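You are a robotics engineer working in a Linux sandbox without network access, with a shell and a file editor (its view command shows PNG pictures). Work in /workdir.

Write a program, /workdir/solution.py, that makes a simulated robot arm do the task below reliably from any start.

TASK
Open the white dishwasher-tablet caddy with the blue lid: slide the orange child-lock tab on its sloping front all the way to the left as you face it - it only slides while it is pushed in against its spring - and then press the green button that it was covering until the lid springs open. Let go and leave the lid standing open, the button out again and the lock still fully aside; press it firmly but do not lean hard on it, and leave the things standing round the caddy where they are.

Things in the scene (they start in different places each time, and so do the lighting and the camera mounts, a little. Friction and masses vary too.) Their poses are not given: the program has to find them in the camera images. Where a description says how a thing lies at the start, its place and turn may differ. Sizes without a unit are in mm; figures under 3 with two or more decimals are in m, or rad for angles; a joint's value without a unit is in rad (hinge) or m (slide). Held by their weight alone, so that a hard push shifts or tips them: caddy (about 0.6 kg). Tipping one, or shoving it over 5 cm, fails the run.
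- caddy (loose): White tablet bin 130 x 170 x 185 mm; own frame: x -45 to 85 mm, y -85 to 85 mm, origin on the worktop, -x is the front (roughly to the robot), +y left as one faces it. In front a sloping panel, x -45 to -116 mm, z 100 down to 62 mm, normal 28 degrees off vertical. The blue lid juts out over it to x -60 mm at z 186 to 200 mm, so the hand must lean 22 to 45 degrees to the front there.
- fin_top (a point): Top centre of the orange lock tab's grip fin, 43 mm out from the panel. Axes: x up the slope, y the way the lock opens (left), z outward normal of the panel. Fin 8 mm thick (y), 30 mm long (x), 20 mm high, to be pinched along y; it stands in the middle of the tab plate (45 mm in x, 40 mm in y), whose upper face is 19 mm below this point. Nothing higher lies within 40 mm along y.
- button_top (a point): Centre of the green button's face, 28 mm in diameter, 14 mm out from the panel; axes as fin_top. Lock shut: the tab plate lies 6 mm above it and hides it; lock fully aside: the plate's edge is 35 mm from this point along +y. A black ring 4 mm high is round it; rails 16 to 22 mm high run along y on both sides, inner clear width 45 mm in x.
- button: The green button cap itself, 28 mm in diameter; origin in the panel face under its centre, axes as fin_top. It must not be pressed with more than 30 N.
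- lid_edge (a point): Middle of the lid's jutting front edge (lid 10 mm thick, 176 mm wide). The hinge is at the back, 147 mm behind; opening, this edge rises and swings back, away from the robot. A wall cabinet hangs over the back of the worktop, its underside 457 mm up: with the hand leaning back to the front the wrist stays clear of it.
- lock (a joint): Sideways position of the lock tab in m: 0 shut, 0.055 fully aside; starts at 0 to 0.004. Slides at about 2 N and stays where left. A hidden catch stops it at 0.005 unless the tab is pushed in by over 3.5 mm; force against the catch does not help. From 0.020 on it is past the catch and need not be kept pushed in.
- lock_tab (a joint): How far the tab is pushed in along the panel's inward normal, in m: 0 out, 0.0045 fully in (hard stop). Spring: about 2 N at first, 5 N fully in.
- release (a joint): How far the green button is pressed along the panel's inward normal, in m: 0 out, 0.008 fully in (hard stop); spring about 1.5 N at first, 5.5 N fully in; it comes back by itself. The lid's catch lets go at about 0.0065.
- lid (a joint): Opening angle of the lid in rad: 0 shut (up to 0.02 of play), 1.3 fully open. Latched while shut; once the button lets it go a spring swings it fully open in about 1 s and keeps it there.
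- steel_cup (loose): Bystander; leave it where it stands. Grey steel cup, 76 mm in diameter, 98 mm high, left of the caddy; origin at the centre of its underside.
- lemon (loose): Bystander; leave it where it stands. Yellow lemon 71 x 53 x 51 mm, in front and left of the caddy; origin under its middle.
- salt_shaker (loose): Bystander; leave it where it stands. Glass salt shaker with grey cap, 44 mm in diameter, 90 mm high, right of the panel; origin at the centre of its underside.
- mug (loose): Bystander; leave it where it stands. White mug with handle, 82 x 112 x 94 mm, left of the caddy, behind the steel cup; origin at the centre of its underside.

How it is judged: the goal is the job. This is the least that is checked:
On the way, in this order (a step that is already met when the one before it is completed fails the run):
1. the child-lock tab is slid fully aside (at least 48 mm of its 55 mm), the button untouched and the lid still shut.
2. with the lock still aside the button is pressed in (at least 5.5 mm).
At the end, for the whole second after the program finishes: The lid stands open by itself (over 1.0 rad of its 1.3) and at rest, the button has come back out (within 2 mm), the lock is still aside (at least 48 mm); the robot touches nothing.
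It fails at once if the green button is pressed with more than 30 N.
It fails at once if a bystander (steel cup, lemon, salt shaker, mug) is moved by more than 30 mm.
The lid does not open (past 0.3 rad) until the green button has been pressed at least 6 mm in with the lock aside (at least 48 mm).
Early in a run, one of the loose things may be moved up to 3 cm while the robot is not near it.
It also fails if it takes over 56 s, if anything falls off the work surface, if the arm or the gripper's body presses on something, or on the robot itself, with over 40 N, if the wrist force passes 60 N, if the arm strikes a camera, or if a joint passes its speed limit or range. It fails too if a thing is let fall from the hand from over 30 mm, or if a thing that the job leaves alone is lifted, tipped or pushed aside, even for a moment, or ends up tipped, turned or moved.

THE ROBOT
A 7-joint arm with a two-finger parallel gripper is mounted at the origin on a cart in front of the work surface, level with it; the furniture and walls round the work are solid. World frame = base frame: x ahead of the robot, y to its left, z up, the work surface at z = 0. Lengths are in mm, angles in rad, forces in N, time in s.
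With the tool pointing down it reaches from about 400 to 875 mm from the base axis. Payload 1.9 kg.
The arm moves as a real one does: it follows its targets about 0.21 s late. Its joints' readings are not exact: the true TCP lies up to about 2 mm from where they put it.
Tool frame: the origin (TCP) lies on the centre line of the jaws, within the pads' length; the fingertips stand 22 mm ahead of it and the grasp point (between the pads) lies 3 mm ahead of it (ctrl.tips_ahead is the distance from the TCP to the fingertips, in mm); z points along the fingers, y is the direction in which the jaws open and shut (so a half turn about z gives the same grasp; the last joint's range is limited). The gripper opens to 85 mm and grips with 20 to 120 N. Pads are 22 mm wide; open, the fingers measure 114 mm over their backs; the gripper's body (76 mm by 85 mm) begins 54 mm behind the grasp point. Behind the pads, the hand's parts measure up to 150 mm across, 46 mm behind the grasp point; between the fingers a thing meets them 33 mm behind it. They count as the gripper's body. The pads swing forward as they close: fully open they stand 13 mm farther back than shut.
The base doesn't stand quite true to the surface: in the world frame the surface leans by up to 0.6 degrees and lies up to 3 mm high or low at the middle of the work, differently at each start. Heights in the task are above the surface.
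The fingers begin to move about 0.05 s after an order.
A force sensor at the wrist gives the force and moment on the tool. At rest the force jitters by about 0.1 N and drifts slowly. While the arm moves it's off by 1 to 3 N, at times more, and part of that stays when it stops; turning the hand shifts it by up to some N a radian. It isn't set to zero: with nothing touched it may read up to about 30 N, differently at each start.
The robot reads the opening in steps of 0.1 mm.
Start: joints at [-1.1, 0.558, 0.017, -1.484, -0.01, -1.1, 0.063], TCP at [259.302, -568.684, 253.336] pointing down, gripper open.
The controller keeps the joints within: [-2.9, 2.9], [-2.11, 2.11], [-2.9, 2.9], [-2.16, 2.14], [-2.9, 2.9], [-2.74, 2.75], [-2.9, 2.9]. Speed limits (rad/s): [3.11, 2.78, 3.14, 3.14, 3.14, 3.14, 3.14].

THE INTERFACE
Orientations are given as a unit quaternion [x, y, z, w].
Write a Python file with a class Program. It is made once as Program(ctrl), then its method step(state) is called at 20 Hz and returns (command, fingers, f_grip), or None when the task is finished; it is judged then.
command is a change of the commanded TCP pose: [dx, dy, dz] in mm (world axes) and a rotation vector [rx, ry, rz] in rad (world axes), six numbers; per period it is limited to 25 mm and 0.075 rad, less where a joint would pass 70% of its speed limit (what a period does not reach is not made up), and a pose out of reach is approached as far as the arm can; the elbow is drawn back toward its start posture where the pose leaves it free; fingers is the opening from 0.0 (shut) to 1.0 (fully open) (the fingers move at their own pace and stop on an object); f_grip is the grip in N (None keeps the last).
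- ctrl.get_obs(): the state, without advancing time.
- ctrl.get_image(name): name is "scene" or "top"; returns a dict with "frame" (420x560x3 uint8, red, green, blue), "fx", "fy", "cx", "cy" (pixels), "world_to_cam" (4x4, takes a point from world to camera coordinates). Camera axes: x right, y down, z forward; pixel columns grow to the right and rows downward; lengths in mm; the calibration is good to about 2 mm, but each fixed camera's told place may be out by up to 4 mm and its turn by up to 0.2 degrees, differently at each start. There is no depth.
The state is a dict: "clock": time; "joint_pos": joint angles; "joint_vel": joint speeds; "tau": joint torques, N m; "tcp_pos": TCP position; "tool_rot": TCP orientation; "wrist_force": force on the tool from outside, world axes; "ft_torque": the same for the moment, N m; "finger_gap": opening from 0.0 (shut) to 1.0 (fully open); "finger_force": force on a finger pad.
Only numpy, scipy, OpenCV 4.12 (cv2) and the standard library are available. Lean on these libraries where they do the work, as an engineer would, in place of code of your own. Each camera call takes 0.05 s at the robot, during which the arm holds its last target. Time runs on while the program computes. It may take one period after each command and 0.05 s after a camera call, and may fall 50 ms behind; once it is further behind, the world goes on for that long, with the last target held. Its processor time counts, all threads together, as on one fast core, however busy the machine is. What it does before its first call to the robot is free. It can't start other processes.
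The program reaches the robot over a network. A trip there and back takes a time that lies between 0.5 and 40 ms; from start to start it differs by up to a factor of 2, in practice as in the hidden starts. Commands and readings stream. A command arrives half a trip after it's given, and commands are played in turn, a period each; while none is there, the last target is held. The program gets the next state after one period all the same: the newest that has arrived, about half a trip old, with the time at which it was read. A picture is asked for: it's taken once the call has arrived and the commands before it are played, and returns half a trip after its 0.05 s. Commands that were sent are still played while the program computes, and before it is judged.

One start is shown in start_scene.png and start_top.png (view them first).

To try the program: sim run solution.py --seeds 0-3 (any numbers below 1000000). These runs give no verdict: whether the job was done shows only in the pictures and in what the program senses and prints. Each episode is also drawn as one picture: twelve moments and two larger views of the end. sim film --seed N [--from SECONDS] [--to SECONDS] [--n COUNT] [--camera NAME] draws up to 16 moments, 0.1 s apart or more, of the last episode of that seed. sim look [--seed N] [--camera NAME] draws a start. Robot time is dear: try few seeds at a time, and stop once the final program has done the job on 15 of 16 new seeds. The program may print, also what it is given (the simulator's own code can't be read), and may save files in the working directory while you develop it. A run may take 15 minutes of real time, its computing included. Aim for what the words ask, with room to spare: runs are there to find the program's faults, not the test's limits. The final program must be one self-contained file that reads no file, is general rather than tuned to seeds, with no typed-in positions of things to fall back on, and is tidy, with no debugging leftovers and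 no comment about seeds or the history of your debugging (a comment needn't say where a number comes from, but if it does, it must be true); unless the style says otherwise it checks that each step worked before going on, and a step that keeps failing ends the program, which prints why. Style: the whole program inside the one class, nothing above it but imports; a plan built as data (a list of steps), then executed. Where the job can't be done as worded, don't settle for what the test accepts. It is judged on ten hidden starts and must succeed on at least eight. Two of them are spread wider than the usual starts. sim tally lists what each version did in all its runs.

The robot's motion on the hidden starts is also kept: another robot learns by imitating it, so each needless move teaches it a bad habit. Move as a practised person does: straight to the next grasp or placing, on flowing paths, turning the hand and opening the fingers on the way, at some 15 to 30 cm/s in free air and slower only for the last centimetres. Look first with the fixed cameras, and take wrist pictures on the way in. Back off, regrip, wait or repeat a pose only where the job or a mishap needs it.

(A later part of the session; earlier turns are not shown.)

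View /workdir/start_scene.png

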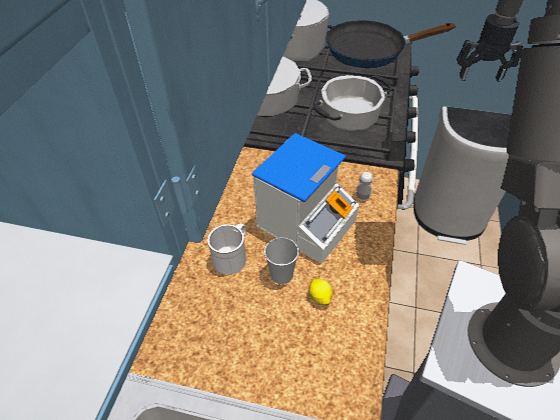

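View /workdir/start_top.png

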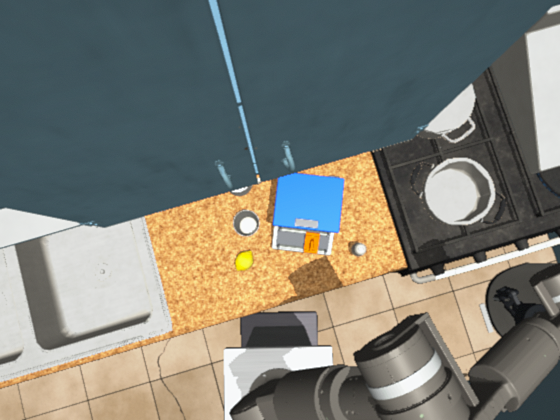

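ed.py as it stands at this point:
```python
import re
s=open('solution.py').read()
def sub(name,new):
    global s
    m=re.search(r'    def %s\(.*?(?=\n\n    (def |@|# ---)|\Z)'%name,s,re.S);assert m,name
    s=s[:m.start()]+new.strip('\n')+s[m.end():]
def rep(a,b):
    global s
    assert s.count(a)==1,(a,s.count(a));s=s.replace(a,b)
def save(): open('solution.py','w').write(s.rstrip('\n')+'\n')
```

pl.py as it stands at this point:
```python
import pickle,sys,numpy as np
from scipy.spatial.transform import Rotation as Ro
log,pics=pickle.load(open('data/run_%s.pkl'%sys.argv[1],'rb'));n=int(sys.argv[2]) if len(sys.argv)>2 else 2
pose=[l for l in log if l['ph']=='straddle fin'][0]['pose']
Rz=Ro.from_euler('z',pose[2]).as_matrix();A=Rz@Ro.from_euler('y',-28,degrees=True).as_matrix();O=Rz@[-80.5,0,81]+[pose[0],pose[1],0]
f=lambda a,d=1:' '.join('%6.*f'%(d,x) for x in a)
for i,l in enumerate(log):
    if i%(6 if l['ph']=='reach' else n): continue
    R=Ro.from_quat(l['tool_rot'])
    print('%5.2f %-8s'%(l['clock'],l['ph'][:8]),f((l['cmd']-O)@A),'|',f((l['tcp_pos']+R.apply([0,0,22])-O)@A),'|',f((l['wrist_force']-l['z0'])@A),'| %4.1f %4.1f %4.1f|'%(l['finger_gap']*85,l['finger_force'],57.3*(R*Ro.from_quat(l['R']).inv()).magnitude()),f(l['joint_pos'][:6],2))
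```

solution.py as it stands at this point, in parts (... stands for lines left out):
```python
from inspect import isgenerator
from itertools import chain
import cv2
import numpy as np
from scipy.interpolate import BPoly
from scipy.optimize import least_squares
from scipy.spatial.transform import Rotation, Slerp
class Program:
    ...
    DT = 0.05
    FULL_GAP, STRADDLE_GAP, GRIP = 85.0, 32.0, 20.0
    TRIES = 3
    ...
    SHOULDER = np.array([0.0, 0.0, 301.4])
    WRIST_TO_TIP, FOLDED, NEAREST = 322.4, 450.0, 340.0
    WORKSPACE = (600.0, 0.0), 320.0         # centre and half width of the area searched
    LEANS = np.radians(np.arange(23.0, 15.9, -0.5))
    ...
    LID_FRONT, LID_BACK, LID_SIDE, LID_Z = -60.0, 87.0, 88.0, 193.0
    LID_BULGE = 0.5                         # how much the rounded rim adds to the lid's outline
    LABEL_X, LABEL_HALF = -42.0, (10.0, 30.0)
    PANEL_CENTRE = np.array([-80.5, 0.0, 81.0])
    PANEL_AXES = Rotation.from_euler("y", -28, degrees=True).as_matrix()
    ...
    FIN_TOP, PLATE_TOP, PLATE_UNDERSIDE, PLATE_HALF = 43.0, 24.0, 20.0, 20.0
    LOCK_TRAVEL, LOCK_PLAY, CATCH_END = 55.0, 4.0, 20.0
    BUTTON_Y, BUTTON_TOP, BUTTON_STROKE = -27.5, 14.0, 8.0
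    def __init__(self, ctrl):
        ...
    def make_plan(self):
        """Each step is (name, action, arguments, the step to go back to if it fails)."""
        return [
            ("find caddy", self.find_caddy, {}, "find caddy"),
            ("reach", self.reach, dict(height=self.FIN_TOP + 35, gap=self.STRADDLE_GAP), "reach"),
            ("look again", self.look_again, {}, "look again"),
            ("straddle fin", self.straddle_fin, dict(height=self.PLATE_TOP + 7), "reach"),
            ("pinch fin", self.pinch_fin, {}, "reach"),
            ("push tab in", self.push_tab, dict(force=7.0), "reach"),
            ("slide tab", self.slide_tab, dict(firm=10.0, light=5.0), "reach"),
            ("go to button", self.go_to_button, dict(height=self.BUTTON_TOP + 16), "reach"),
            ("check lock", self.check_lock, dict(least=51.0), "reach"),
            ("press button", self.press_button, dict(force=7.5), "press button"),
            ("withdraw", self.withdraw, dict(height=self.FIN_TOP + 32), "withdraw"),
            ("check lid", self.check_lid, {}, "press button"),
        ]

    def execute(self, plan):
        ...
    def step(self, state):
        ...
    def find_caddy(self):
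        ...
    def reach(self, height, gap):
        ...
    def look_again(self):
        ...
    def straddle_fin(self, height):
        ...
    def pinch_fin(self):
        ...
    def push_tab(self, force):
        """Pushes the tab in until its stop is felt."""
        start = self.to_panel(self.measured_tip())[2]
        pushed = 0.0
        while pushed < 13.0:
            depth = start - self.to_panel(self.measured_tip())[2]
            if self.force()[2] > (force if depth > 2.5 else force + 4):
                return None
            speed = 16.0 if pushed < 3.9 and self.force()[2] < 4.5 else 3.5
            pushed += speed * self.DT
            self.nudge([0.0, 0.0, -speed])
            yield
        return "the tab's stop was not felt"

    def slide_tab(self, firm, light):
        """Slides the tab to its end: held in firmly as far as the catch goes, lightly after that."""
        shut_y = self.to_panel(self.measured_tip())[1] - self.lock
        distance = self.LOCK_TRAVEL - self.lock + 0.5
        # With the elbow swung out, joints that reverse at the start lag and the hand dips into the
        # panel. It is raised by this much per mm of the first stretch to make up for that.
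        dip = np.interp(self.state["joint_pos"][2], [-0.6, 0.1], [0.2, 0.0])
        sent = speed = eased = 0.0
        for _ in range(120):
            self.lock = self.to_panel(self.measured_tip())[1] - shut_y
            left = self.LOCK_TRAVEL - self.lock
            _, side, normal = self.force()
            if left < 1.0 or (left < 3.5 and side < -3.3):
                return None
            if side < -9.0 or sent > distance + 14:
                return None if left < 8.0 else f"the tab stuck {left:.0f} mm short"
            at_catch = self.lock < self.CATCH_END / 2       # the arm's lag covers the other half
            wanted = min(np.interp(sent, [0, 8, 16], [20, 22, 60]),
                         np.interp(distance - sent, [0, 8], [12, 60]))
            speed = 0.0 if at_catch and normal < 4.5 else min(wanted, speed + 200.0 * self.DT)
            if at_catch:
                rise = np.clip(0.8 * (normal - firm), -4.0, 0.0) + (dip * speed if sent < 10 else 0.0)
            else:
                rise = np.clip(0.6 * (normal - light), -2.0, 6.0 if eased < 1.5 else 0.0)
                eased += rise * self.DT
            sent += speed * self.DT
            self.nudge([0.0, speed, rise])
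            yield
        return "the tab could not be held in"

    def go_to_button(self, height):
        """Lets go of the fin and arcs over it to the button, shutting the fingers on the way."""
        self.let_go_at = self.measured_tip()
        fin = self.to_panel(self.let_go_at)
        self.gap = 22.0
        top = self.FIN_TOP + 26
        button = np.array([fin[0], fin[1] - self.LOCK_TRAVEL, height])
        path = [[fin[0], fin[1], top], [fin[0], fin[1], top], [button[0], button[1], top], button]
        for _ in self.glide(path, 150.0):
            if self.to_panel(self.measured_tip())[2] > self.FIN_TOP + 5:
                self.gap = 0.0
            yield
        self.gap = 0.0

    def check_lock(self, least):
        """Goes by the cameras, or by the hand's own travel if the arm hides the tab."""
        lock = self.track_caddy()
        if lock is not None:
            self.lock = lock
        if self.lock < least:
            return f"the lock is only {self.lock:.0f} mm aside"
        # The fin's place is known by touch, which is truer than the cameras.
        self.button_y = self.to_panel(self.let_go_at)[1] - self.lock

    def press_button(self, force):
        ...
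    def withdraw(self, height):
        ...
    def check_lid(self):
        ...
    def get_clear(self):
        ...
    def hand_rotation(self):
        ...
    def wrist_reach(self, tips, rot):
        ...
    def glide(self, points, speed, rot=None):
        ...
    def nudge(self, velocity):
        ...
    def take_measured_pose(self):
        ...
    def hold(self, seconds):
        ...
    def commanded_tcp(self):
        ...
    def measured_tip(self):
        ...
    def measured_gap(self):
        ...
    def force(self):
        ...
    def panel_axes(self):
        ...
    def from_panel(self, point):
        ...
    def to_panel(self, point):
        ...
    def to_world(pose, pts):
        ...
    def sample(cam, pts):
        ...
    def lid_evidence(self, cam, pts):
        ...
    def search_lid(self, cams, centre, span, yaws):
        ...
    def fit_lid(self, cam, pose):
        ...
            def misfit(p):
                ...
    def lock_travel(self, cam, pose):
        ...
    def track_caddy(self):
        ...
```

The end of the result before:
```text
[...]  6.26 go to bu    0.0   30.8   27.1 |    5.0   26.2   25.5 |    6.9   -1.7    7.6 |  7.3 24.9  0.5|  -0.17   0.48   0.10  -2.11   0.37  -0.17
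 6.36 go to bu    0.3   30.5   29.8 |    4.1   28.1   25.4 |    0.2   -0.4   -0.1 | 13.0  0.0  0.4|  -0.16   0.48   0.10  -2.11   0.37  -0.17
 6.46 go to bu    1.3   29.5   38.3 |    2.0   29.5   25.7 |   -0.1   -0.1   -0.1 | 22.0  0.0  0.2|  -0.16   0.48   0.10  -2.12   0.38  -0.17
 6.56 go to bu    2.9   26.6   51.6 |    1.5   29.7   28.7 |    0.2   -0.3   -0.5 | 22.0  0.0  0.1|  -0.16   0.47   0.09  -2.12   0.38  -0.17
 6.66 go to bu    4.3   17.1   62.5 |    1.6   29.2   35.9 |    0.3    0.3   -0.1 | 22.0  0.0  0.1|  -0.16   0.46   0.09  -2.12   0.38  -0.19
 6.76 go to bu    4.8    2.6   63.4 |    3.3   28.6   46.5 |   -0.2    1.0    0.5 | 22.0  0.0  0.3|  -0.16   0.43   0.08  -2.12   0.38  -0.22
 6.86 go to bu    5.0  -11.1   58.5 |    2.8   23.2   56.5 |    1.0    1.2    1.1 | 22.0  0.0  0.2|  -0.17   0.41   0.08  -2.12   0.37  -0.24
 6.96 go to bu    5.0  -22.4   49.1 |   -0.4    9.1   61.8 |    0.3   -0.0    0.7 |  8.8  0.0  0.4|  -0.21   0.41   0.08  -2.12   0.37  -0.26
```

```bash
cd /workdir; cat > e5.py <<'E'
from ed import *
rep("speed = 16.0 if pushed < 3.9 and self.force()[2] < 4.5 else 3.5","speed = 16.0 if pushed < 3.0 and self.force()[2] < 4.5 else 3.5")
rep("dict(firm=10.0, light=5.0)","dict(firm=7.5, light=4.0)")
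sub('slide_tab','''
    def slide_tab(self, firm, light):
        """Slides the tab until its end stop is felt: held in firmly at the catch, lightly after it."""
        shut_y = self.to_panel(self.measured_tip())[1] - self.lock
        distance = self.LOCK_TRAVEL - self.lock
        # With the elbow swung out, joints that reverse at the start lag and the hand dips into the
        # panel. It is raised by this much per mm of the first stretch to make up for that.
        dip = np.interp(self.state["joint_pos"][2], [-0.6, 0.1], [0.3, 0.0])
        sent = speed = raised = 0.0
        drags = []
        for _ in range(120):
            self.lock = self.to_panel(self.measured_tip())[1] - shut_y
            to_go = self.LOCK_TRAVEL - self.lock
            _, side, normal = self.force()
            drags.append(-side)
            at_stop = to_go < 3.0 and min(drags[-2:]) > np.median(drags[-20:]) + 0.8
            # The caddy may creep along by a few mm, so the hand is allowed that much further.
            if at_stop or to_go < -5.0:
                return None
            if drags[-1] > 9.0 or sent > distance + 20:
                return None if to_go < 8.0 else f"the tab stuck {to_go:.0f} mm short"
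            at_catch = self.lock < self.CATCH_END / 2       # the arm's lag covers the other half
            wanted = min(np.interp(sent, [0, 8, 24], [18, 22, 50]),
                         np.interp(distance - sent, [-2, 6], [18, 50]))
            speed = 0.0 if at_catch and normal < 4.3 else min(wanted, speed + 200.0 * self.DT)
            if at_catch:
                rise = np.clip(normal - firm, -3.0, 0.0) + (dip * speed if sent < 6.5 else 0.0)
            else:
                rise = np.clip(4.0 * (normal - light), -3.0, 10.0 if raised < 3.5 else 0.0)
            raised += rise * self.DT
            sent += speed * self.DT
            self.nudge([0.0, speed, rise])
            yield
        return "the tab could not be held in"
''')
rep("        if lock is not None:\n            self.lock = lock\n        if self.lock < least","        self.lock = min(self.lock, self.LOCK_TRAVEL) if lock is None else lock\n        if self.lock < least")
save()
E
python3 e5.py; cat solution.py wrap.txt > dev.py; sim run dev.py --seeds 300-302,305 | grep -v -e drawn -e printed | sed 's/(forces.*limit)//';  for k in 555_-29 617_16 ; do python3 pl.py $k 2 | grep -E "slide|go to" | head -25; echo; done
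```

```text
seed 300: ran (12.52 s)
  peaks : {'wrist_N': 34.24, 'joint_speed': 0.5}
    Done: the lock is aside and the lid stands open.
    555_-29 -15 lean 23.0  [[ 0. -0.  0.] lock 4.0] [[-2.5  2.2 -0.9] lock 55.0]
    first-touch gap 8; straddle 1.1 tab 34 side -3.7 transfer 0.0 button 17; pics 5
seed 301: ran (12.47 s)
  peaks : {'wrist_N': 24.27, 'joint_speed': 0.22}
    Done: the lock is aside and the lid stands open.
    617_16 20 lean 23.0  [[-0. -0.  0.] lock 1.5] [[0.6 6.9 0. ] lock 54.0]
    first-touch gap 7; straddle 0.9 tab 24 side -2.4 transfer 0.0 button 13; pics 5
seed 302: ran (12.07 s)
  peaks : {'wrist_N': 22.19, 'joint_speed': 0.17}
    Done: the lock is aside and the lid stands open.
    646_-54 11 lean 23.0  [[-0.  0. -0.] lock 3.0] [[2.  5.1 0.2] lock 55.0]
    first-touch gap 8; straddle 1.3 tab 22 side -2.8 transfer 0.0 button 15; pics 5
seed 305: ran (12.22 s)
  peaks : {'wrist_N': 29.31, 'joint_speed': 0.47}
    Done: the lock is aside and the lid stands open.
    567_65 8 lean 23.0  [[ 0.  0. -0.] lock 1.5] [[-3.6  3.9 -0.7] lock 55.0]
    first-touch gap 16; straddle 1.2 tab 30 side -2.6 transfer 0.0 button 16; pics 5
4 run
 5.16 slide ta    0.0  -22.6   26.3 |   -0.2  -24.7   27.4 |    3.9    1.5   15.7 |  7.1 25.5  0.1|   0.50   0.60  -0.66  -2.15   1.27  -0.27
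 5.26 slide ta    0.0  -20.7   26.9 |   -0.2  -24.7   27.4 |    3.5    1.5   19.4 |  7.1 26.0  0.1|   0.50   0.60  -0.66  -2.15   1.27  -0.27
 5.36 slide ta    0.0  -18.7   27.5 |   -0.3  -24.7   27.2 |    6.1    1.2   25.3 |  7.1 26.7  0.2|   0.50   0.60  -0.66  -2.15   1.27  -0.27
 5.46 slide ta    0.0  -16.6   28.1 |   -0.7  -23.6   27.1 |   12.3   -1.5   33.9 |  7.1 27.9  0.4|   0.51   0.60  -0.66  -2.15   1.27  -0.27
 5.56 slide ta    0.0  -14.4   28.1 |   -0.9  -22.1   27.4 |   17.7   -1.6   15.7 |  7.1 25.7  0.6|   0.51   0.60  -0.66  -2.15   1.27  -0.27
 5.66 slide ta    0.0  -11.8   28.1 |   -0.7  -20.2   27.5 |   13.2   -1.6   11.4 |  7.1 25.1  0.8|   0.52   0.61  -0.67  -2.15   1.27  -0.27
 5.76 slide ta    0.0   -8.7   28.1 |   -0.8  -18.3   27.6 |   12.4   -1.5   10.2 |  7.1 25.0  0.8|   0.53   0.61  -0.67  -2.15   1.26  -0.27
 5.86 slide ta    0.0   -5.1   29.1 |   -0.8  -16.3   27.7 |   11.6   -1.6    9.5 |  7.1 24.9  0.8|   0.54   0.61  -0.68  -2.15   1.26  -0.27
 5.96 slide ta    0.0   -0.8   29.6 |   -1.0  -13.7   27.8 |   10.3   -1.4    8.1 |  7.1 24.7  0.9|   0.56   0.62  -0.68  -2.15   1.26  -0.27
 6.06 slide ta    0.0    4.1   29.6 |   -1.6  -10.2   28.3 |    7.5   -1.9    5.1 |  7.1 24.3  0.9|   0.57   0.62  -0.69  -2.15   1.25  -0.27
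 6.16 slide ta    0.0    9.1   29.6 |   -2.0   -6.3   28.7 |    7.2   -1.4    4.7 |  7.1 24.3  0.9|   0.59   0.63  -0.70  -2.14   1.25  -0.28
 6.26 slide ta    0.0   14.1   29.6 |   -2.0   -1.8   28.8 |    7.0   -1.7    4.9 |  7.1 24.2  0.8|   0.61   0.63  -0.71  -2.14   1.24  -0.28
 6.36 slide ta    0.0   19.1   29.6 |   -2.0    2.9   28.9 |    7.1   -1.6    4.7 |  7.1 24.2  0.8|   0.63   0.64  -0.71  -2.13   1.24  -0.28
 6.46 slide ta    0.0   24.1   29.6 |   -1.9    7.8   28.9 |    6.7   -1.9    4.4 |  7.1 24.2  0.8|   0.65   0.65  -0.72  -2.13   1.23  -0.29
 6.56 slide ta    0.0   27.7   29.6 |   -1.9   12.7   28.8 |    7.2   -1.4    5.3 |  7.1 24.2  0.8|   0.66   0.65  -0.73  -2.13   1.23  -0.29
 6.66 slide ta    0.0   29.9   29.6 |   -1.9   17.4   28.8 |    6.6   -1.7    5.1 |  7.1 24.3  0.8|   0.68   0.66  -0.74  -2.12   1.22  -0.29
 6.76 slide ta   -0.0   31.7   29.6 |   -1.9   21.4   28.7 |    7.4   -1.2    4.9 |  7.1 24.3  0.8|   0.70   0.67  -0.75  -2.12   1.22  -0.30
 6.86 slide ta   -0.0   33.5   29.6 |   -1.9   24.4   28.7 |    7.2   -1.3    4.8 |  7.1 24.3  0.8|   0.71   0.67  -0.75  -2.11   1.22  -0.30
 6.96 slide ta   -0.0   35.3   29.6 |   -1.9   26.7   28.7 |    7.4   -1.6    4.8 |  7.1 24.3  0.8|   0.72   0.68  -0.76  -2.11   1.22  -0.30
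 7.06 slide ta   -0.0   37.1   29.6 |   -1.9   28.7   28.7 |    6.8   -1.5    4.6 |  7.1 24.3  0.8|   0.72   0.68  -0.76  -2.11   1.21  -0.30
 7.16 go to bu   -0.0   38.0   29.7 |   -2.1   29.9   28.8 |    5.8   -4.3    7.1 |  7.1 24.6  0.8|   0.73   0.68  -0.76  -2.11   1.21  -0.30
 7.26 go to bu   -0.1   37.5   32.3 |   -3.3   32.3   28.8 |   -0.3   -0.1   -0.0 | 13.0  0.0  0.8|   0.74   0.68  -0.77  -2.11   1.21  -0.31
 7.36 go to bu   -0.6   35.6   40.7 |   -3.6   34.9   29.2 |    0.4    0.4   -0.4 | 22.0  0.0  0.6|   0.74   0.69  -0.77  -2.10   1.21  -0.31
 7.46 go to bu   -1.3   31.3   53.6 |   -2.3   35.3   31.9 |    0.5    0.8   -0.5 | 22.0  0.0  0.4|   0.76   0.69  -0.78  -2.10   1.20  -0.32
 7.56 go to bu   -1.8   20.5   63.1 |   -1.7   34.2   37.6 |    0.3    0.4   -0.4 | 22.0  0.0  0.3|   0.78   0.69  -0.81  -2.10   1.18  -0.33

 5.06 slide ta    0.0  -25.1   26.0 |    0.7  -27.0   27.6 |    1.4   -0.8   11.4 |  7.1 24.4  0.1|  -0.27   0.46   0.17  -2.12   0.48  -0.23
 5.16 slide ta    0.0  -23.2   26.0 |    0.8  -27.0   27.4 |    1.6   -1.0   13.5 |  7.1 24.7  0.2|  -0.27   0.46   0.17  -2.12   0.48  -0.23
 5.26 slide ta    0.0  -21.2   26.0 |    1.6  -26.1   27.1 |    1.0   -2.0    8.9 |  7.1 24.1  0.2|  -0.27   0.46   0.17  -2.12   0.49  -0.23
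 5.36 slide ta    0.0  -19.1   26.0 |    2.8  -23.9   26.6 |    0.6   -1.8    6.4 |  7.1 23.8  0.3|  -0.26   0.46   0.17  -2.12   0.49  -0.23
 5.46 slide ta    0.0  -16.9   25.8 |    4.2  -21.1   25.9 |    0.3   -1.6    5.5 |  7.1 23.7  0.4|  -0.26   0.46   0.17  -2.12   0.49  -0.22
 5.56 slide ta    0.0  -14.3   25.5 |    5.1  -19.0   25.5 |    0.5   -1.4    5.0 |  7.1 23.7  0.5|  -0.25   0.46   0.17  -2.12   0.50  -0.22
 5.66 slide ta    0.0  -11.2   25.3 |    5.1  -18.5   25.6 |    0.3   -1.7    5.2 |  7.1 23.7  0.5|  -0.24   0.46   0.16  -2.12   0.50  -0.22
 5.76 slide ta    0.0   -7.6   25.7 |    5.0  -17.0   25.5 |    4.8   -2.0    4.8 |  7.1 23.7  0.5|  -0.23   0.46   0.16  -2.12   0.51  -0.22
 5.86 slide ta    0.0   -3.3   26.5 |    4.8  -14.0   25.1 |    6.4   -1.6   13.8 |  7.1 24.7  0.4|  -0.22   0.46   0.15  -2.13   0.52  -0.22
 5.96 slide ta    0.0    1.6   27.5 |    4.7  -11.1   25.0 |    8.6   -1.8   24.3 |  7.1 26.0  0.4|  -0.21   0.46   0.15  -2.13   0.53  -0.21
 6.06 slide ta    0.0    6.6   28.5 |    4.7   -7.3   25.2 |    9.1   -2.2   14.2 |  7.1 24.8  0.4|  -0.20   0.46   0.14  -2.13   0.54  -0.21
 6.16 slide ta    0.0   11.6   29.3 |    4.5   -2.1   25.5 |    6.8   -1.4    5.8 |  7.1 23.8  0.4|  -0.18   0.46   0.13  -2.13   0.55  -0.21
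 6.26 slide ta    0.0   16.6   29.6 |    3.9    2.9   26.2 |    5.8   -1.6    4.7 |  7.1 23.7  0.3|  -0.16   0.46   0.11  -2.13   0.57  -0.21
 6.36 slide ta    0.0   21.6   29.6 |    3.9    7.7   27.0 |    5.7   -1.5    4.3 |  7.1 23.6  0.3|  -0.14   0.45   0.10  -2.14   0.58  -0.21
 6.46 slide ta    0.0   26.1   29.6 |    3.9   12.7   27.5 |    5.1   -1.3    4.7 |  7.1 23.6  0.3|  -0.12   0.45   0.08  -2.14   0.60  -0.21
 6.56 slide ta    0.0   28.9   29.5 |    3.8   17.7   27.7 |    4.6   -1.5    3.6 |  7.1 23.6  0.3|  -0.10   0.45   0.07  -2.14   0.62  -0.21
 6.66 slide ta    0.0   30.8   29.5 |    3.6   22.3   27.8 |    4.7   -1.9    3.9 |  7.1 23.6  0.3|  -0.08   0.45   0.06  -2.14   0.63  -0.21
 6.76 slide ta    0.0   32.6   29.5 |    3.6   25.9   27.8 |    4.6   -2.0    4.3 |  7.1 23.6  0.3|  -0.06   0.45   0.05  -2.14   0.65  -0.21
 6.86 slide ta    0.0   34.4   29.6 |    3.6   28.7   27.8 |    4.8   -1.9    4.1 |  7.1 23.6  0.3|  -0.05   0.45   0.04  -2.14   0.66  -0.21
 6.96 slide ta    0.0   36.2   29.6 |    3.6   30.8   27.9 |    4.5   -1.6    4.1 |  7.1 23.6  0.3|  -0.04   0.45   0.03  -2.14   0.66  -0.21
 7.06 go to bu    0.0   37.1   29.6 |    3.2   32.6   28.1 |    2.7   -2.5    4.1 |  7.1 23.6  0.2|  -0.03   0.45   0.02  -2.14   0.67  -0.21
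 7.16 go to bu    0.2   36.8   32.3 |    2.1   34.7   28.2 |    0.1    0.3    0.3 | 13.0  0.0  0.2|  -0.03   0.45   0.02  -2.14   0.68  -0.21
 7.26 go to bu    0.9   35.7   40.9 |    0.9   36.1   28.8 |   -0.2    0.0    0.1 | 22.0  0.0  0.1|  -0.02   0.45   0.02  -2.15   0.68  -0.21
 7.36 go to bu    2.0   32.4   54.1 |    1.0   36.2   31.8 |    0.1    0.1   -0.3 | 22.0  0.0  0.1|  -0.02   0.45   0.01  -2.15   0.68  -0.22
 7.46 go to bu    2.9   21.6   63.4 |    1.1   36.2   38.7 |    0.0   -0.3   -0.9 | 22.0  0.0  0.4|  -0.01   0.43  -0.01  -2.15   0.68  -0.24
```

```bash
cd /workdir; cat > e6.py <<'E'
from ed import *
rep('''        self.gap = 22.0
''','''        sent = self.to_panel(self.tip)
        self.tip = self.from_panel([sent[0], fin[1], sent[2]])      # the target had run ahead of the tab
        self.gap = 26.0
''')
save()
E
python3 e6.py; cat solution.py wrap.txt > mis.py; cat >> mis.py <<'E'

_Q=Program
class Program(_Q):
    LEANS=np.radians([16.0]);first=True
    def find_caddy(s):
        r=yield from super().find_caddy();s.pose=s.pose+[20,-20,0.08];return r
    def slide_tab(s,**k):
        g=super().slide_tab(**k)
        if not s.first: return (yield from g)
        s.first=False
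        for _ in g:
            if s.lock>28: return None
            yield
E
sim run mis.py --seeds 306 | sed 's/(forces.*limit)//'
```

```text
seed 306: ran (17.82 s)
  peaks : {'wrist_N': 25.95, 'joint_speed': 0.29}
  printed:
    check lock: the lock is only 35 mm aside
    Done: the lock is aside and the lid stands open.
    564_-2 16 lean 16.0  [[-20.   20.   -4.6] lock 2.0] [[1.2 1.  0.5] lock 35.0] [[-0. -0.  0.] lock 35.0] [[-0.6  9.8  0.6] lock 53.0]
    first-touch gap 8; straddle 1.0 tab 26 side -2.5 transfer 24.7 button 12; pics 7
seed 306 drawn, picture: /workdir/pics/film_40_306.png
1 run
```

```bash
cd /workdir; python3 pl.py 564_-2 2 | awk '$1>6.2 && $1<13' | cut -c1-110
```

View /workdir/pics/film_40_306.png

```text
 6.26 go to bu    0.0    4.1   30.7 |    0.8    6.5   30.0 |    4.3   -1.4    3.5 |  7.3 24.6  0.2|   0.27   0
 6.36 go to bu    0.1    4.1   36.1 |   -1.1    9.1   30.3 |   -0.1    0.2    0.2 | 20.5  0.0  0.2|   0.28   0
 6.46 go to bu    0.4    3.6   47.7 |   -1.6    6.9   31.4 |    0.0   -0.7   -0.1 | 26.0  0.0  0.2|   0.28   0
 6.56 go to bu    0.7   -2.2   60.9 |   -2.3    5.4   34.4 |   -0.0   -0.4   -0.5 | 26.0  0.0  0.3|   0.29   0
 6.66 go to bu    0.8  -16.3   63.9 |   -2.0    3.9   42.7 |    0.3    0.2   -0.3 | 26.0  0.0  0.4|   0.31   0
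 6.76 go to bu    0.8  -30.4   60.0 |    0.4   -1.4   53.6 |   -1.1   -0.5   -0.0 | 26.0  0.0  0.1|   0.31   0
 6.86 go to bu    0.8  -42.4   51.5 |    3.3   -9.0   59.6 |    0.5    1.3    0.0 | 12.8  0.0  0.4|   0.30   0
 6.96 go to bu    0.8  -49.3   40.2 |    3.9  -23.8   61.5 |    0.2    0.5    0.7 |  0.3  0.0  0.5|   0.26   0
 7.06 go to bu    0.8  -50.8   32.4 |    3.6  -37.7   58.3 |   -0.8   -1.5    1.1 |  0.0  0.0  0.7|   0.22   0
 7.16 go to bu    0.8  -50.9   30.0 |    2.3  -44.3   50.4 |   -0.8   -0.5    0.4 |  0.0  0.0  0.4|   0.18   0
 7.26 check lo    0.8  -50.9   30.0 |    1.8  -48.6   42.1 |    0.2   -0.7   -0.1 |  0.0  0.0  0.3|   0.15   0
 7.42 check lo    0.8  -50.9   30.1 |    1.1  -50.3   34.2 |   -0.2    0.0   -0.2 |  0.0  0.0  0.1|   0.13   0
 7.52 check lo    0.8  -50.9   32.7 |    1.2  -50.8   32.6 |    0.0   -0.1    0.3 |  0.0  0.0  0.1|   0.13   0
 7.62 check lo    0.8  -50.9   40.6 |    1.4  -51.0   32.3 |   -0.1   -0.3    0.4 |  0.0  0.0  0.1|   0.13   0
 7.72 check lo    0.8  -51.0   51.8 |    1.4  -51.0   32.3 |   -0.3   -0.2   -0.1 |  0.0  0.0  0.1|   0.13   0
 7.82 check lo    0.8  -51.0   61.6 |    1.1  -50.6   36.2 |   -0.5    0.5   -0.2 |  0.0  0.0  0.4|   0.13   0
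 7.92 check lo    0.8  -51.1   66.4 |    1.9  -52.4   46.1 |    0.3   -0.2    0.5 |  0.0  0.0  0.3|   0.15   0
 8.02 check lo    0.8  -51.1   67.1 |    3.8  -53.0   56.3 |   -0.2    0.5    0.5 |  0.0  0.0  0.4|   0.16   0
 8.32 reach       0.9  -45.3   68.8 |    4.6  -51.9   66.7 |    0.1   -0.3    0.2 | 28.2  0.0  0.4|   0.18   0
 8.62 reach       1.0  -19.3   75.9 |    1.8  -41.1   70.7 |    0.3   -0.5   -0.2 | 32.0  0.0  0.3|   0.22   0
 8.92 reach       1.2    4.6   79.3 |    1.5  -13.9   77.8 |   -0.5   -0.5    0.5 | 32.0  0.0  0.2|   0.33   0
 9.22 straddle    1.2    7.0   77.3 |    1.9    4.1   80.1 |    0.0    0.0    0.0 | 32.0  0.0  0.4|   0.41   0
 9.37 straddle    1.2    7.0   74.6 |    2.7    6.0   79.8 |   -0.0   -0.3    0.2 | 32.0  0.0  0.3|   0.42   0
 9.47 straddle    1.2    7.0   66.9 |    2.7    6.1   79.1 |   -0.1   -0.2    0.4 | 32.0  0.0  0.3|   0.42   0
 9.57 straddle    1.2    7.1   57.0 |    2.4    5.4   77.1 |    0.1   -0.4    0.4 | 32.0  0.0  0.3|   0.42   0
 9.67 straddle    1.2    7.1   47.0 |    2.3    6.0   71.1 |    0.1    0.4    0.7 | 32.0  0.0  0.3|   0.41   0
 9.77 straddle    1.2    7.1   37.4 |    1.8    7.2   62.2 |    0.4   -0.2    0.5 | 32.0  0.0  0.2|   0.39   0
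 9.87 straddle    1.2    7.2   31.6 |    0.8    7.3   52.7 |   -0.0   -0.4    0.8 | 32.0  0.0  0.0|   0.37   0
 9.97 straddle    1.2    7.2   30.4 |   -0.4    7.2   43.7 |    0.1   -0.5    0.4 | 32.0  0.0  0.1|   0.34   0
10.07 straddle    1.2    7.2   30.4 |   -1.4    7.2   37.2 |   -0.1   -0.3   -0.2 | 32.0  0.0  0.2|   0.33   0
10.17 straddle    1.2    7.2   30.4 |   -1.8    7.2   34.0 |    0.1   -0.1    0.2 | 32.0  0.0  0.3|   0.32   0
10.27 pinch fi    1.2    7.2   30.4 |   -1.5    7.2   32.7 |    0.0    0.0    0.0 | 32.0  0.0  0.2|   0.32   0
10.37 pinch fi    1.2    7.2   30.4 |   -1.2    7.4   32.3 |    0.2   -0.2   -0.2 | 28.3  0.0  0.2|   0.32   0
10.47 pinch fi    1.2    7.2   30.4 |   -0.9    7.5   32.0 |   -0.1   -0.2   -0.2 | 20.3  0.0  0.1|   0.32   0
10.57 pinch fi    1.2    7.2   30.4 |    0.6    7.3   31.6 |    0.1   -0.3   -0.2 | 12.2  0.0  0.1|   0.32   0
10.67 push tab    1.2    7.2   29.6 |    1.2    6.9   31.4 |    0.1   -0.7    1.2 |  7.3 24.2  0.1|   0.32   0
10.77 push tab    1.2    7.2   28.0 |    1.2    6.8   31.3 |    0.0    0.4    2.0 |  7.3 24.3  0.1|   0.32   0
10.87 push tab    1.2    7.2   27.0 |    1.4    6.9   30.7 |   -0.5   -0.8    2.2 |  7.3 24.3  0.1|   0.31   0
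10.97 push tab    1.2    7.2   26.6 |    1.5    6.9   29.4 |   -0.4   -0.8    3.0 |  7.3 24.4  0.1|   0.31   0
11.07 push tab    1.2    7.2   26.3 |    1.5    6.9   28.4 |   -0.3   -0.5    3.6 |  7.3 24.6  0.1|   0.31   0
11.17 push tab    1.2    7.2   25.9 |    1.5    6.9   27.8 |   -0.2   -0.5    4.0 |  7.3 24.6  0.1|   0.31   0
11.27 push tab    1.2    7.2   25.6 |    1.5    6.9   27.4 |   -0.7   -0.3    4.3 |  7.3 24.6  0.1|   0.31   0
11.37 push tab    1.2    7.2   25.2 |    1.7    6.9   27.0 |   -0.2   -0.3    4.6 |  7.3 24.7  0.1|   0.31   0
11.47 push tab    1.2    7.2   24.9 |    1.7    6.9   26.6 |   -0.1   -0.3    4.8 |  7.3 24.7  0.1|   0.31   0
11.57 slide ta    1.2    8.6   25.9 |    1.8    6.8   26.3 |    1.6   -0.0   11.6 |  7.3 25.6  0.1|   0.30   0
11.67 slide ta    1.2   10.5   26.9 |    1.9    6.8   26.3 |    1.5   -0.2   11.9 |  7.3 25.6  0.1|   0.30   0
11.77 slide ta    1.2   12.5   27.9 |    2.0    6.8   26.3 |    1.0   -1.3   12.2 |  7.3 25.7  0.1|   0.30   0
11.87 slide ta    1.1   14.6   28.4 |    2.4    8.6   26.0 |    2.0   -2.3   11.1 |  7.3 25.6  0.2|   0.31   0
11.97 slide ta    1.1   16.8   28.4 |    2.9   10.4   26.2 |    0.3   -2.0    4.4 |  7.3 24.7  0.2|   0.32   0
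12.07 slide ta    1.1   19.4   28.4 |    3.4   11.9   26.7 |   -0.0   -1.8    4.1 |  7.3 24.6  0.2|   0.33   0
12.17 slide ta    1.1   22.4   28.3 |    3.9   13.6   27.4 |    0.1   -1.8    3.2 |  7.3 24.6  0.3|   0.34   0
12.27 slide ta    1.1   26.1   28.0 |    4.7   16.2   27.8 |   -0.1   -2.2    2.6 |  7.3 24.5  0.4|   0.35   0
12.37 slide ta    1.0   28.8   27.7 |    5.7   19.5   28.0 |    0.1   -2.0    2.4 |  7.3 24.5  0.5|   0.36   0
12.47 slide ta    1.0   30.7   27.4 |    5.7   23.3   28.4 |    3.2   -1.9    2.2 |  7.3 24.5  0.5|   0.38   0
12.57 slide ta    1.0   32.5   27.1 |    4.6   26.8   28.7 |    3.2   -1.3    2.0 |  7.3 24.5  0.4|   0.39   0
12.67 slide ta    1.0   34.3   26.9 |    3.8   29.4   28.9 |    3.7   -1.9    2.5 |  7.3 24.5  0.4|   0.40   0
12.77 slide ta    1.0   36.1   26.6 |    2.9   31.6   28.5 |    4.0   -1.7    2.9 |  7.3 24.6  0.3|   0.40   0
12.87 go to bu    1.0   32.6   27.4 |    2.2   33.6   28.0 |    4.6   -1.7    3.7 |  7.3 24.7  0.2|   0.41   0
12.97 go to bu    1.2   32.5   32.9 |    1.1   34.3   27.8 |   -0.0   -1.0    1.7 | 20.5  1.0  0.1|   0.41   0
```

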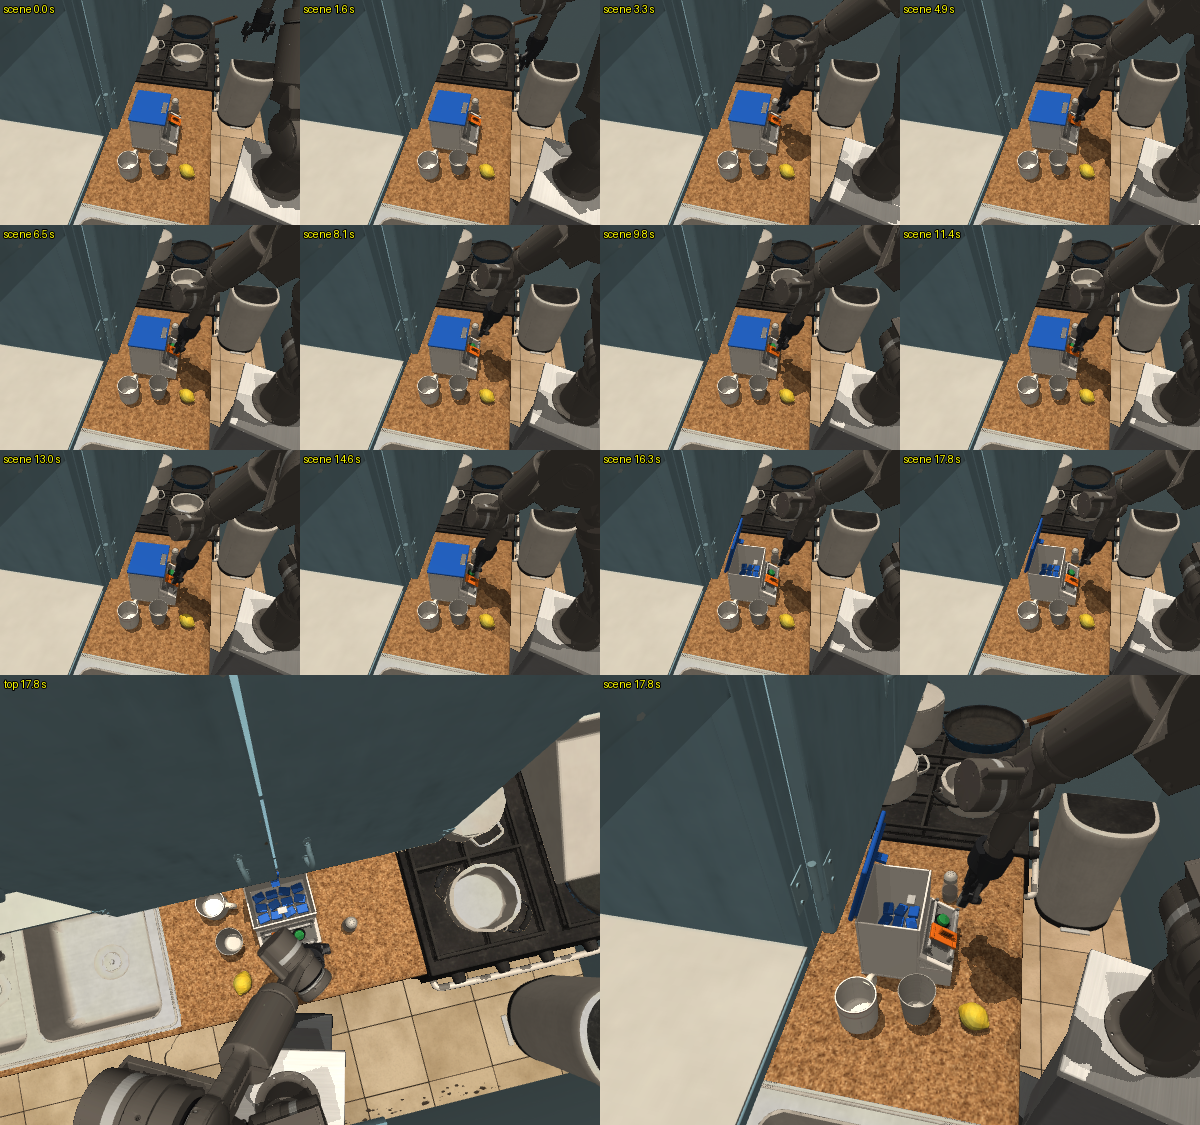

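```bash
cd /workdir; cat > e7.py <<'E'
from ed import *
rep("dict(firm=7.5, light=4.0)","dict(least=7.5, most=11.0)")
rep('''    def slide_tab(self, firm, light):
        """Slides the tab until its end stop is felt: held in firmly at the catch, lightly after it."""
''','''    def slide_tab(self, least, most):
        """Slides the tab until its end stop is felt. The push on it frees the catch and steadies the caddy."""
''')
rep('''            if at_catch:
                rise = np.clip(normal - firm, -3.0, 0.0) + (dip * speed if sent < 6.5 else 0.0)
            else:
                rise = np.clip(4.0 * (normal - light), -3.0, 10.0 if raised < 3.5 else 0.0)
            raised += rise * self.DT
''','''            if at_catch:
                rise = np.clip(normal - least, -3.0, 0.0) + (dip * speed if sent < 6.5 else 0.0)
            elif raised < 1.5 and self.lock < self.CATCH_END:
                rise = 10.0                                 # the hand dips again as the elbow gets going
            else:
                excess = normal - np.clip(normal, least, most)
                rise = np.clip(0.5 * excess, -1.5, 6.0 if raised < 3.0 else 0.0)
            raised += rise * self.DT
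''')
rep("to_go < -5.0","to_go < -7.0")
rep("sent > distance + 20","sent > distance + 22")
save()
E
python3 e7.py; cat solution.py wrap.txt > dev.py; sim run dev.py --seeds 301,306,307,308 | grep -v -e drawn -e printed | sed 's/(forces.*limit)//';  for k in 564_-2 ; do python3 pl.py $k 2 | grep -E "slide|go to" | head -28|cut -c1-100; echo; done
```

```text
seed 301: ran (12.47 s)
  peaks : {'wrist_N': 19.82, 'joint_speed': 0.22}
    Done: the lock is aside and the lid stands open.
    617_16 20 lean 23.0  [[-0. -0.  0.] lock 1.5] [[ 1.4  6.6 -0.1] lock 54.0]
    first-touch gap 7; straddle 0.9 tab 18 side -3.3 transfer 0.0 button 12; pics 5
seed 306: ran (12.12 s)
  peaks : {'wrist_N': 30.73, 'joint_speed': 0.41}
    Done: the lock is aside and the lid stands open.
    544_17 15 lean 22.0  [[ 0. -0.  0.] lock 2.0] [[-0.4  2.3 -0.2] lock 55.0]
    first-touch gap 8; straddle 1.1 tab 31 side -3.9 transfer 0.0 button 13; pics 5
seed 307: ran (12.12 s)
  peaks : {'wrist_N': 25.59, 'joint_speed': 0.4}
    Done: the lock is aside and the lid stands open.
    595_27 8 lean 23.0  [[-0.1 -0.1  0.3] lock 2.0] [[-1.1  6.7 -0.3] lock 53.5]
    first-touch gap 16; straddle 1.3 tab 25 side -4.0 transfer 0.0 button 12; pics 5
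seed 308: ran (12.37 s)
  peaks : {'wrist_N': 19.15, 'joint_speed': 0.39}
    Done: the lock is aside and the lid stands open.
    625_30 3 lean 23.0  [[-0.  0.  0.] lock 3.0] [[ 2.2  3.2 -0.3] lock 55.0]
    first-touch gap 8; straddle 1.3 tab 19 side -3.2 transfer 0.0 button 16; pics 5
4 run
 4.96 slide ta   -0.0  -25.5   26.5 |   -0.9  -24.5   28.2 |    2.8   -0.9   11.3 |  7.3 25.6  0.2| 
 5.06 slide ta   -0.0  -23.7   26.7 |   -1.0  -24.5   28.0 |    3.9   -0.2   18.1 |  7.3 26.5  0.2| 
 5.16 slide ta   -0.0  -21.7   27.0 |   -0.9  -24.5   27.9 |    4.0   -1.4   21.2 |  7.3 26.9  0.1| 
 5.26 slide ta   -0.0  -19.7   27.3 |   -0.6  -23.6   27.6 |    4.8   -2.0   25.6 |  7.3 27.5  0.1| 
 5.36 slide ta   -0.0  -17.5   27.5 |   -0.1  -21.8   27.5 |    4.3   -1.8   21.5 |  7.3 27.0  0.2| 
 5.46 slide ta   -0.0  -15.1   27.5 |   -0.0  -20.2   27.6 |    2.5   -1.9   16.9 |  7.3 26.2  0.1| 
 5.56 slide ta   -0.0  -12.3   27.5 |    0.1  -18.3   27.6 |    2.5   -2.1   13.5 |  7.3 25.9  0.1| 
 5.66 slide ta   -0.0   -9.0   27.5 |    0.3  -16.1   27.6 |    1.5   -1.8   13.3 |  7.3 25.8  0.1| 
 5.76 slide ta   -0.0   -5.1   28.5 |    0.5  -13.6   27.5 |    1.2   -1.6   12.3 |  7.3 25.6  0.2| 
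 5.86 slide ta   -0.0   -0.4   29.5 |    0.7  -10.8   27.6 |   -0.0   -1.8    6.8 |  7.3 24.9  0.2| 
 5.96 slide ta   -0.0    4.6   29.8 |    0.9   -7.3   27.9 |    1.0   -1.8    4.4 |  7.3 24.7  0.2| 
 6.06 slide ta   -0.0    9.6   29.9 |    0.9   -3.1   28.8 |    3.1   -1.9    4.1 |  7.3 24.7  0.2| 
 6.16 slide ta   -0.0   14.6   29.9 |    0.9    1.7   29.5 |    3.5   -1.9    4.0 |  7.3 24.6  0.2| 
 6.26 go to bu    0.0    4.1   30.7 |    0.8    6.5   30.0 |    4.3   -1.4    3.5 |  7.3 24.6  0.2| 
 6.36 go to bu    0.1    4.1   36.1 |   -1.1    9.1   30.3 |   -0.1    0.2    0.2 | 20.5  0.0  0.2| 
 6.46 go to bu    0.4    3.6   47.7 |   -1.6    6.9   31.4 |    0.0   -0.7   -0.1 | 26.0  0.0  0.2| 
 6.56 go to bu    0.7   -2.2   60.9 |   -2.3    5.4   34.4 |   -0.0   -0.4   -0.5 | 26.0  0.0  0.3| 
 6.66 go to bu    0.8  -16.3   63.9 |   -2.0    3.9   42.7 |    0.3    0.2   -0.3 | 26.0  0.0  0.4| 
 6.76 go to bu    0.8  -30.4   60.0 |    0.4   -1.4   53.6 |   -1.1   -0.5   -0.0 | 26.0  0.0  0.1| 
 6.86 go to bu    0.8  -42.4   51.5 |    3.3   -9.0   59.6 |    0.5    1.3    0.0 | 12.8  0.0  0.4| 
 6.96 go to bu    0.8  -49.3   40.2 |    3.9  -23.8   61.5 |    0.2    0.5    0.7 |  0.3  0.0  0.5| 
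 7.06 go to bu    0.8  -50.8   32.4 |    3.6  -37.7   58.3 |   -0.8   -1.5    1.1 |  0.0  0.0  0.7| 
 7.16 go to bu    0.8  -50.9   30.0 |    2.3  -44.3   50.4 |   -0.8   -0.5    0.4 |  0.0  0.0  0.4| 
11.57 slide ta    1.2    8.6   25.9 |    1.8    6.8   26.3 |    1.6   -0.0   11.6 |  7.3 25.6  0.1| 
11.67 slide ta    1.2   10.5   26.9 |    1.9    6.8   26.3 |    1.5   -0.2   11.9 |  7.3 25.6  0.1| 
11.77 slide ta    1.2   12.5   27.9 |    2.0    6.8   26.3 |    1.0   -1.3   12.2 |  7.3 25.7  0.1| 
11.87 slide ta    1.1   14.6   28.4 |    2.4    8.6   26.0 |    2.0   -2.3   11.1 |  7.3 25.6  0.2| 
11.97 slide ta    1.1   16.8   28.4 |    2.9   10.4   26.2 |    0.3   -2.0    4.4 |  7.3 24.7  0.2|
```

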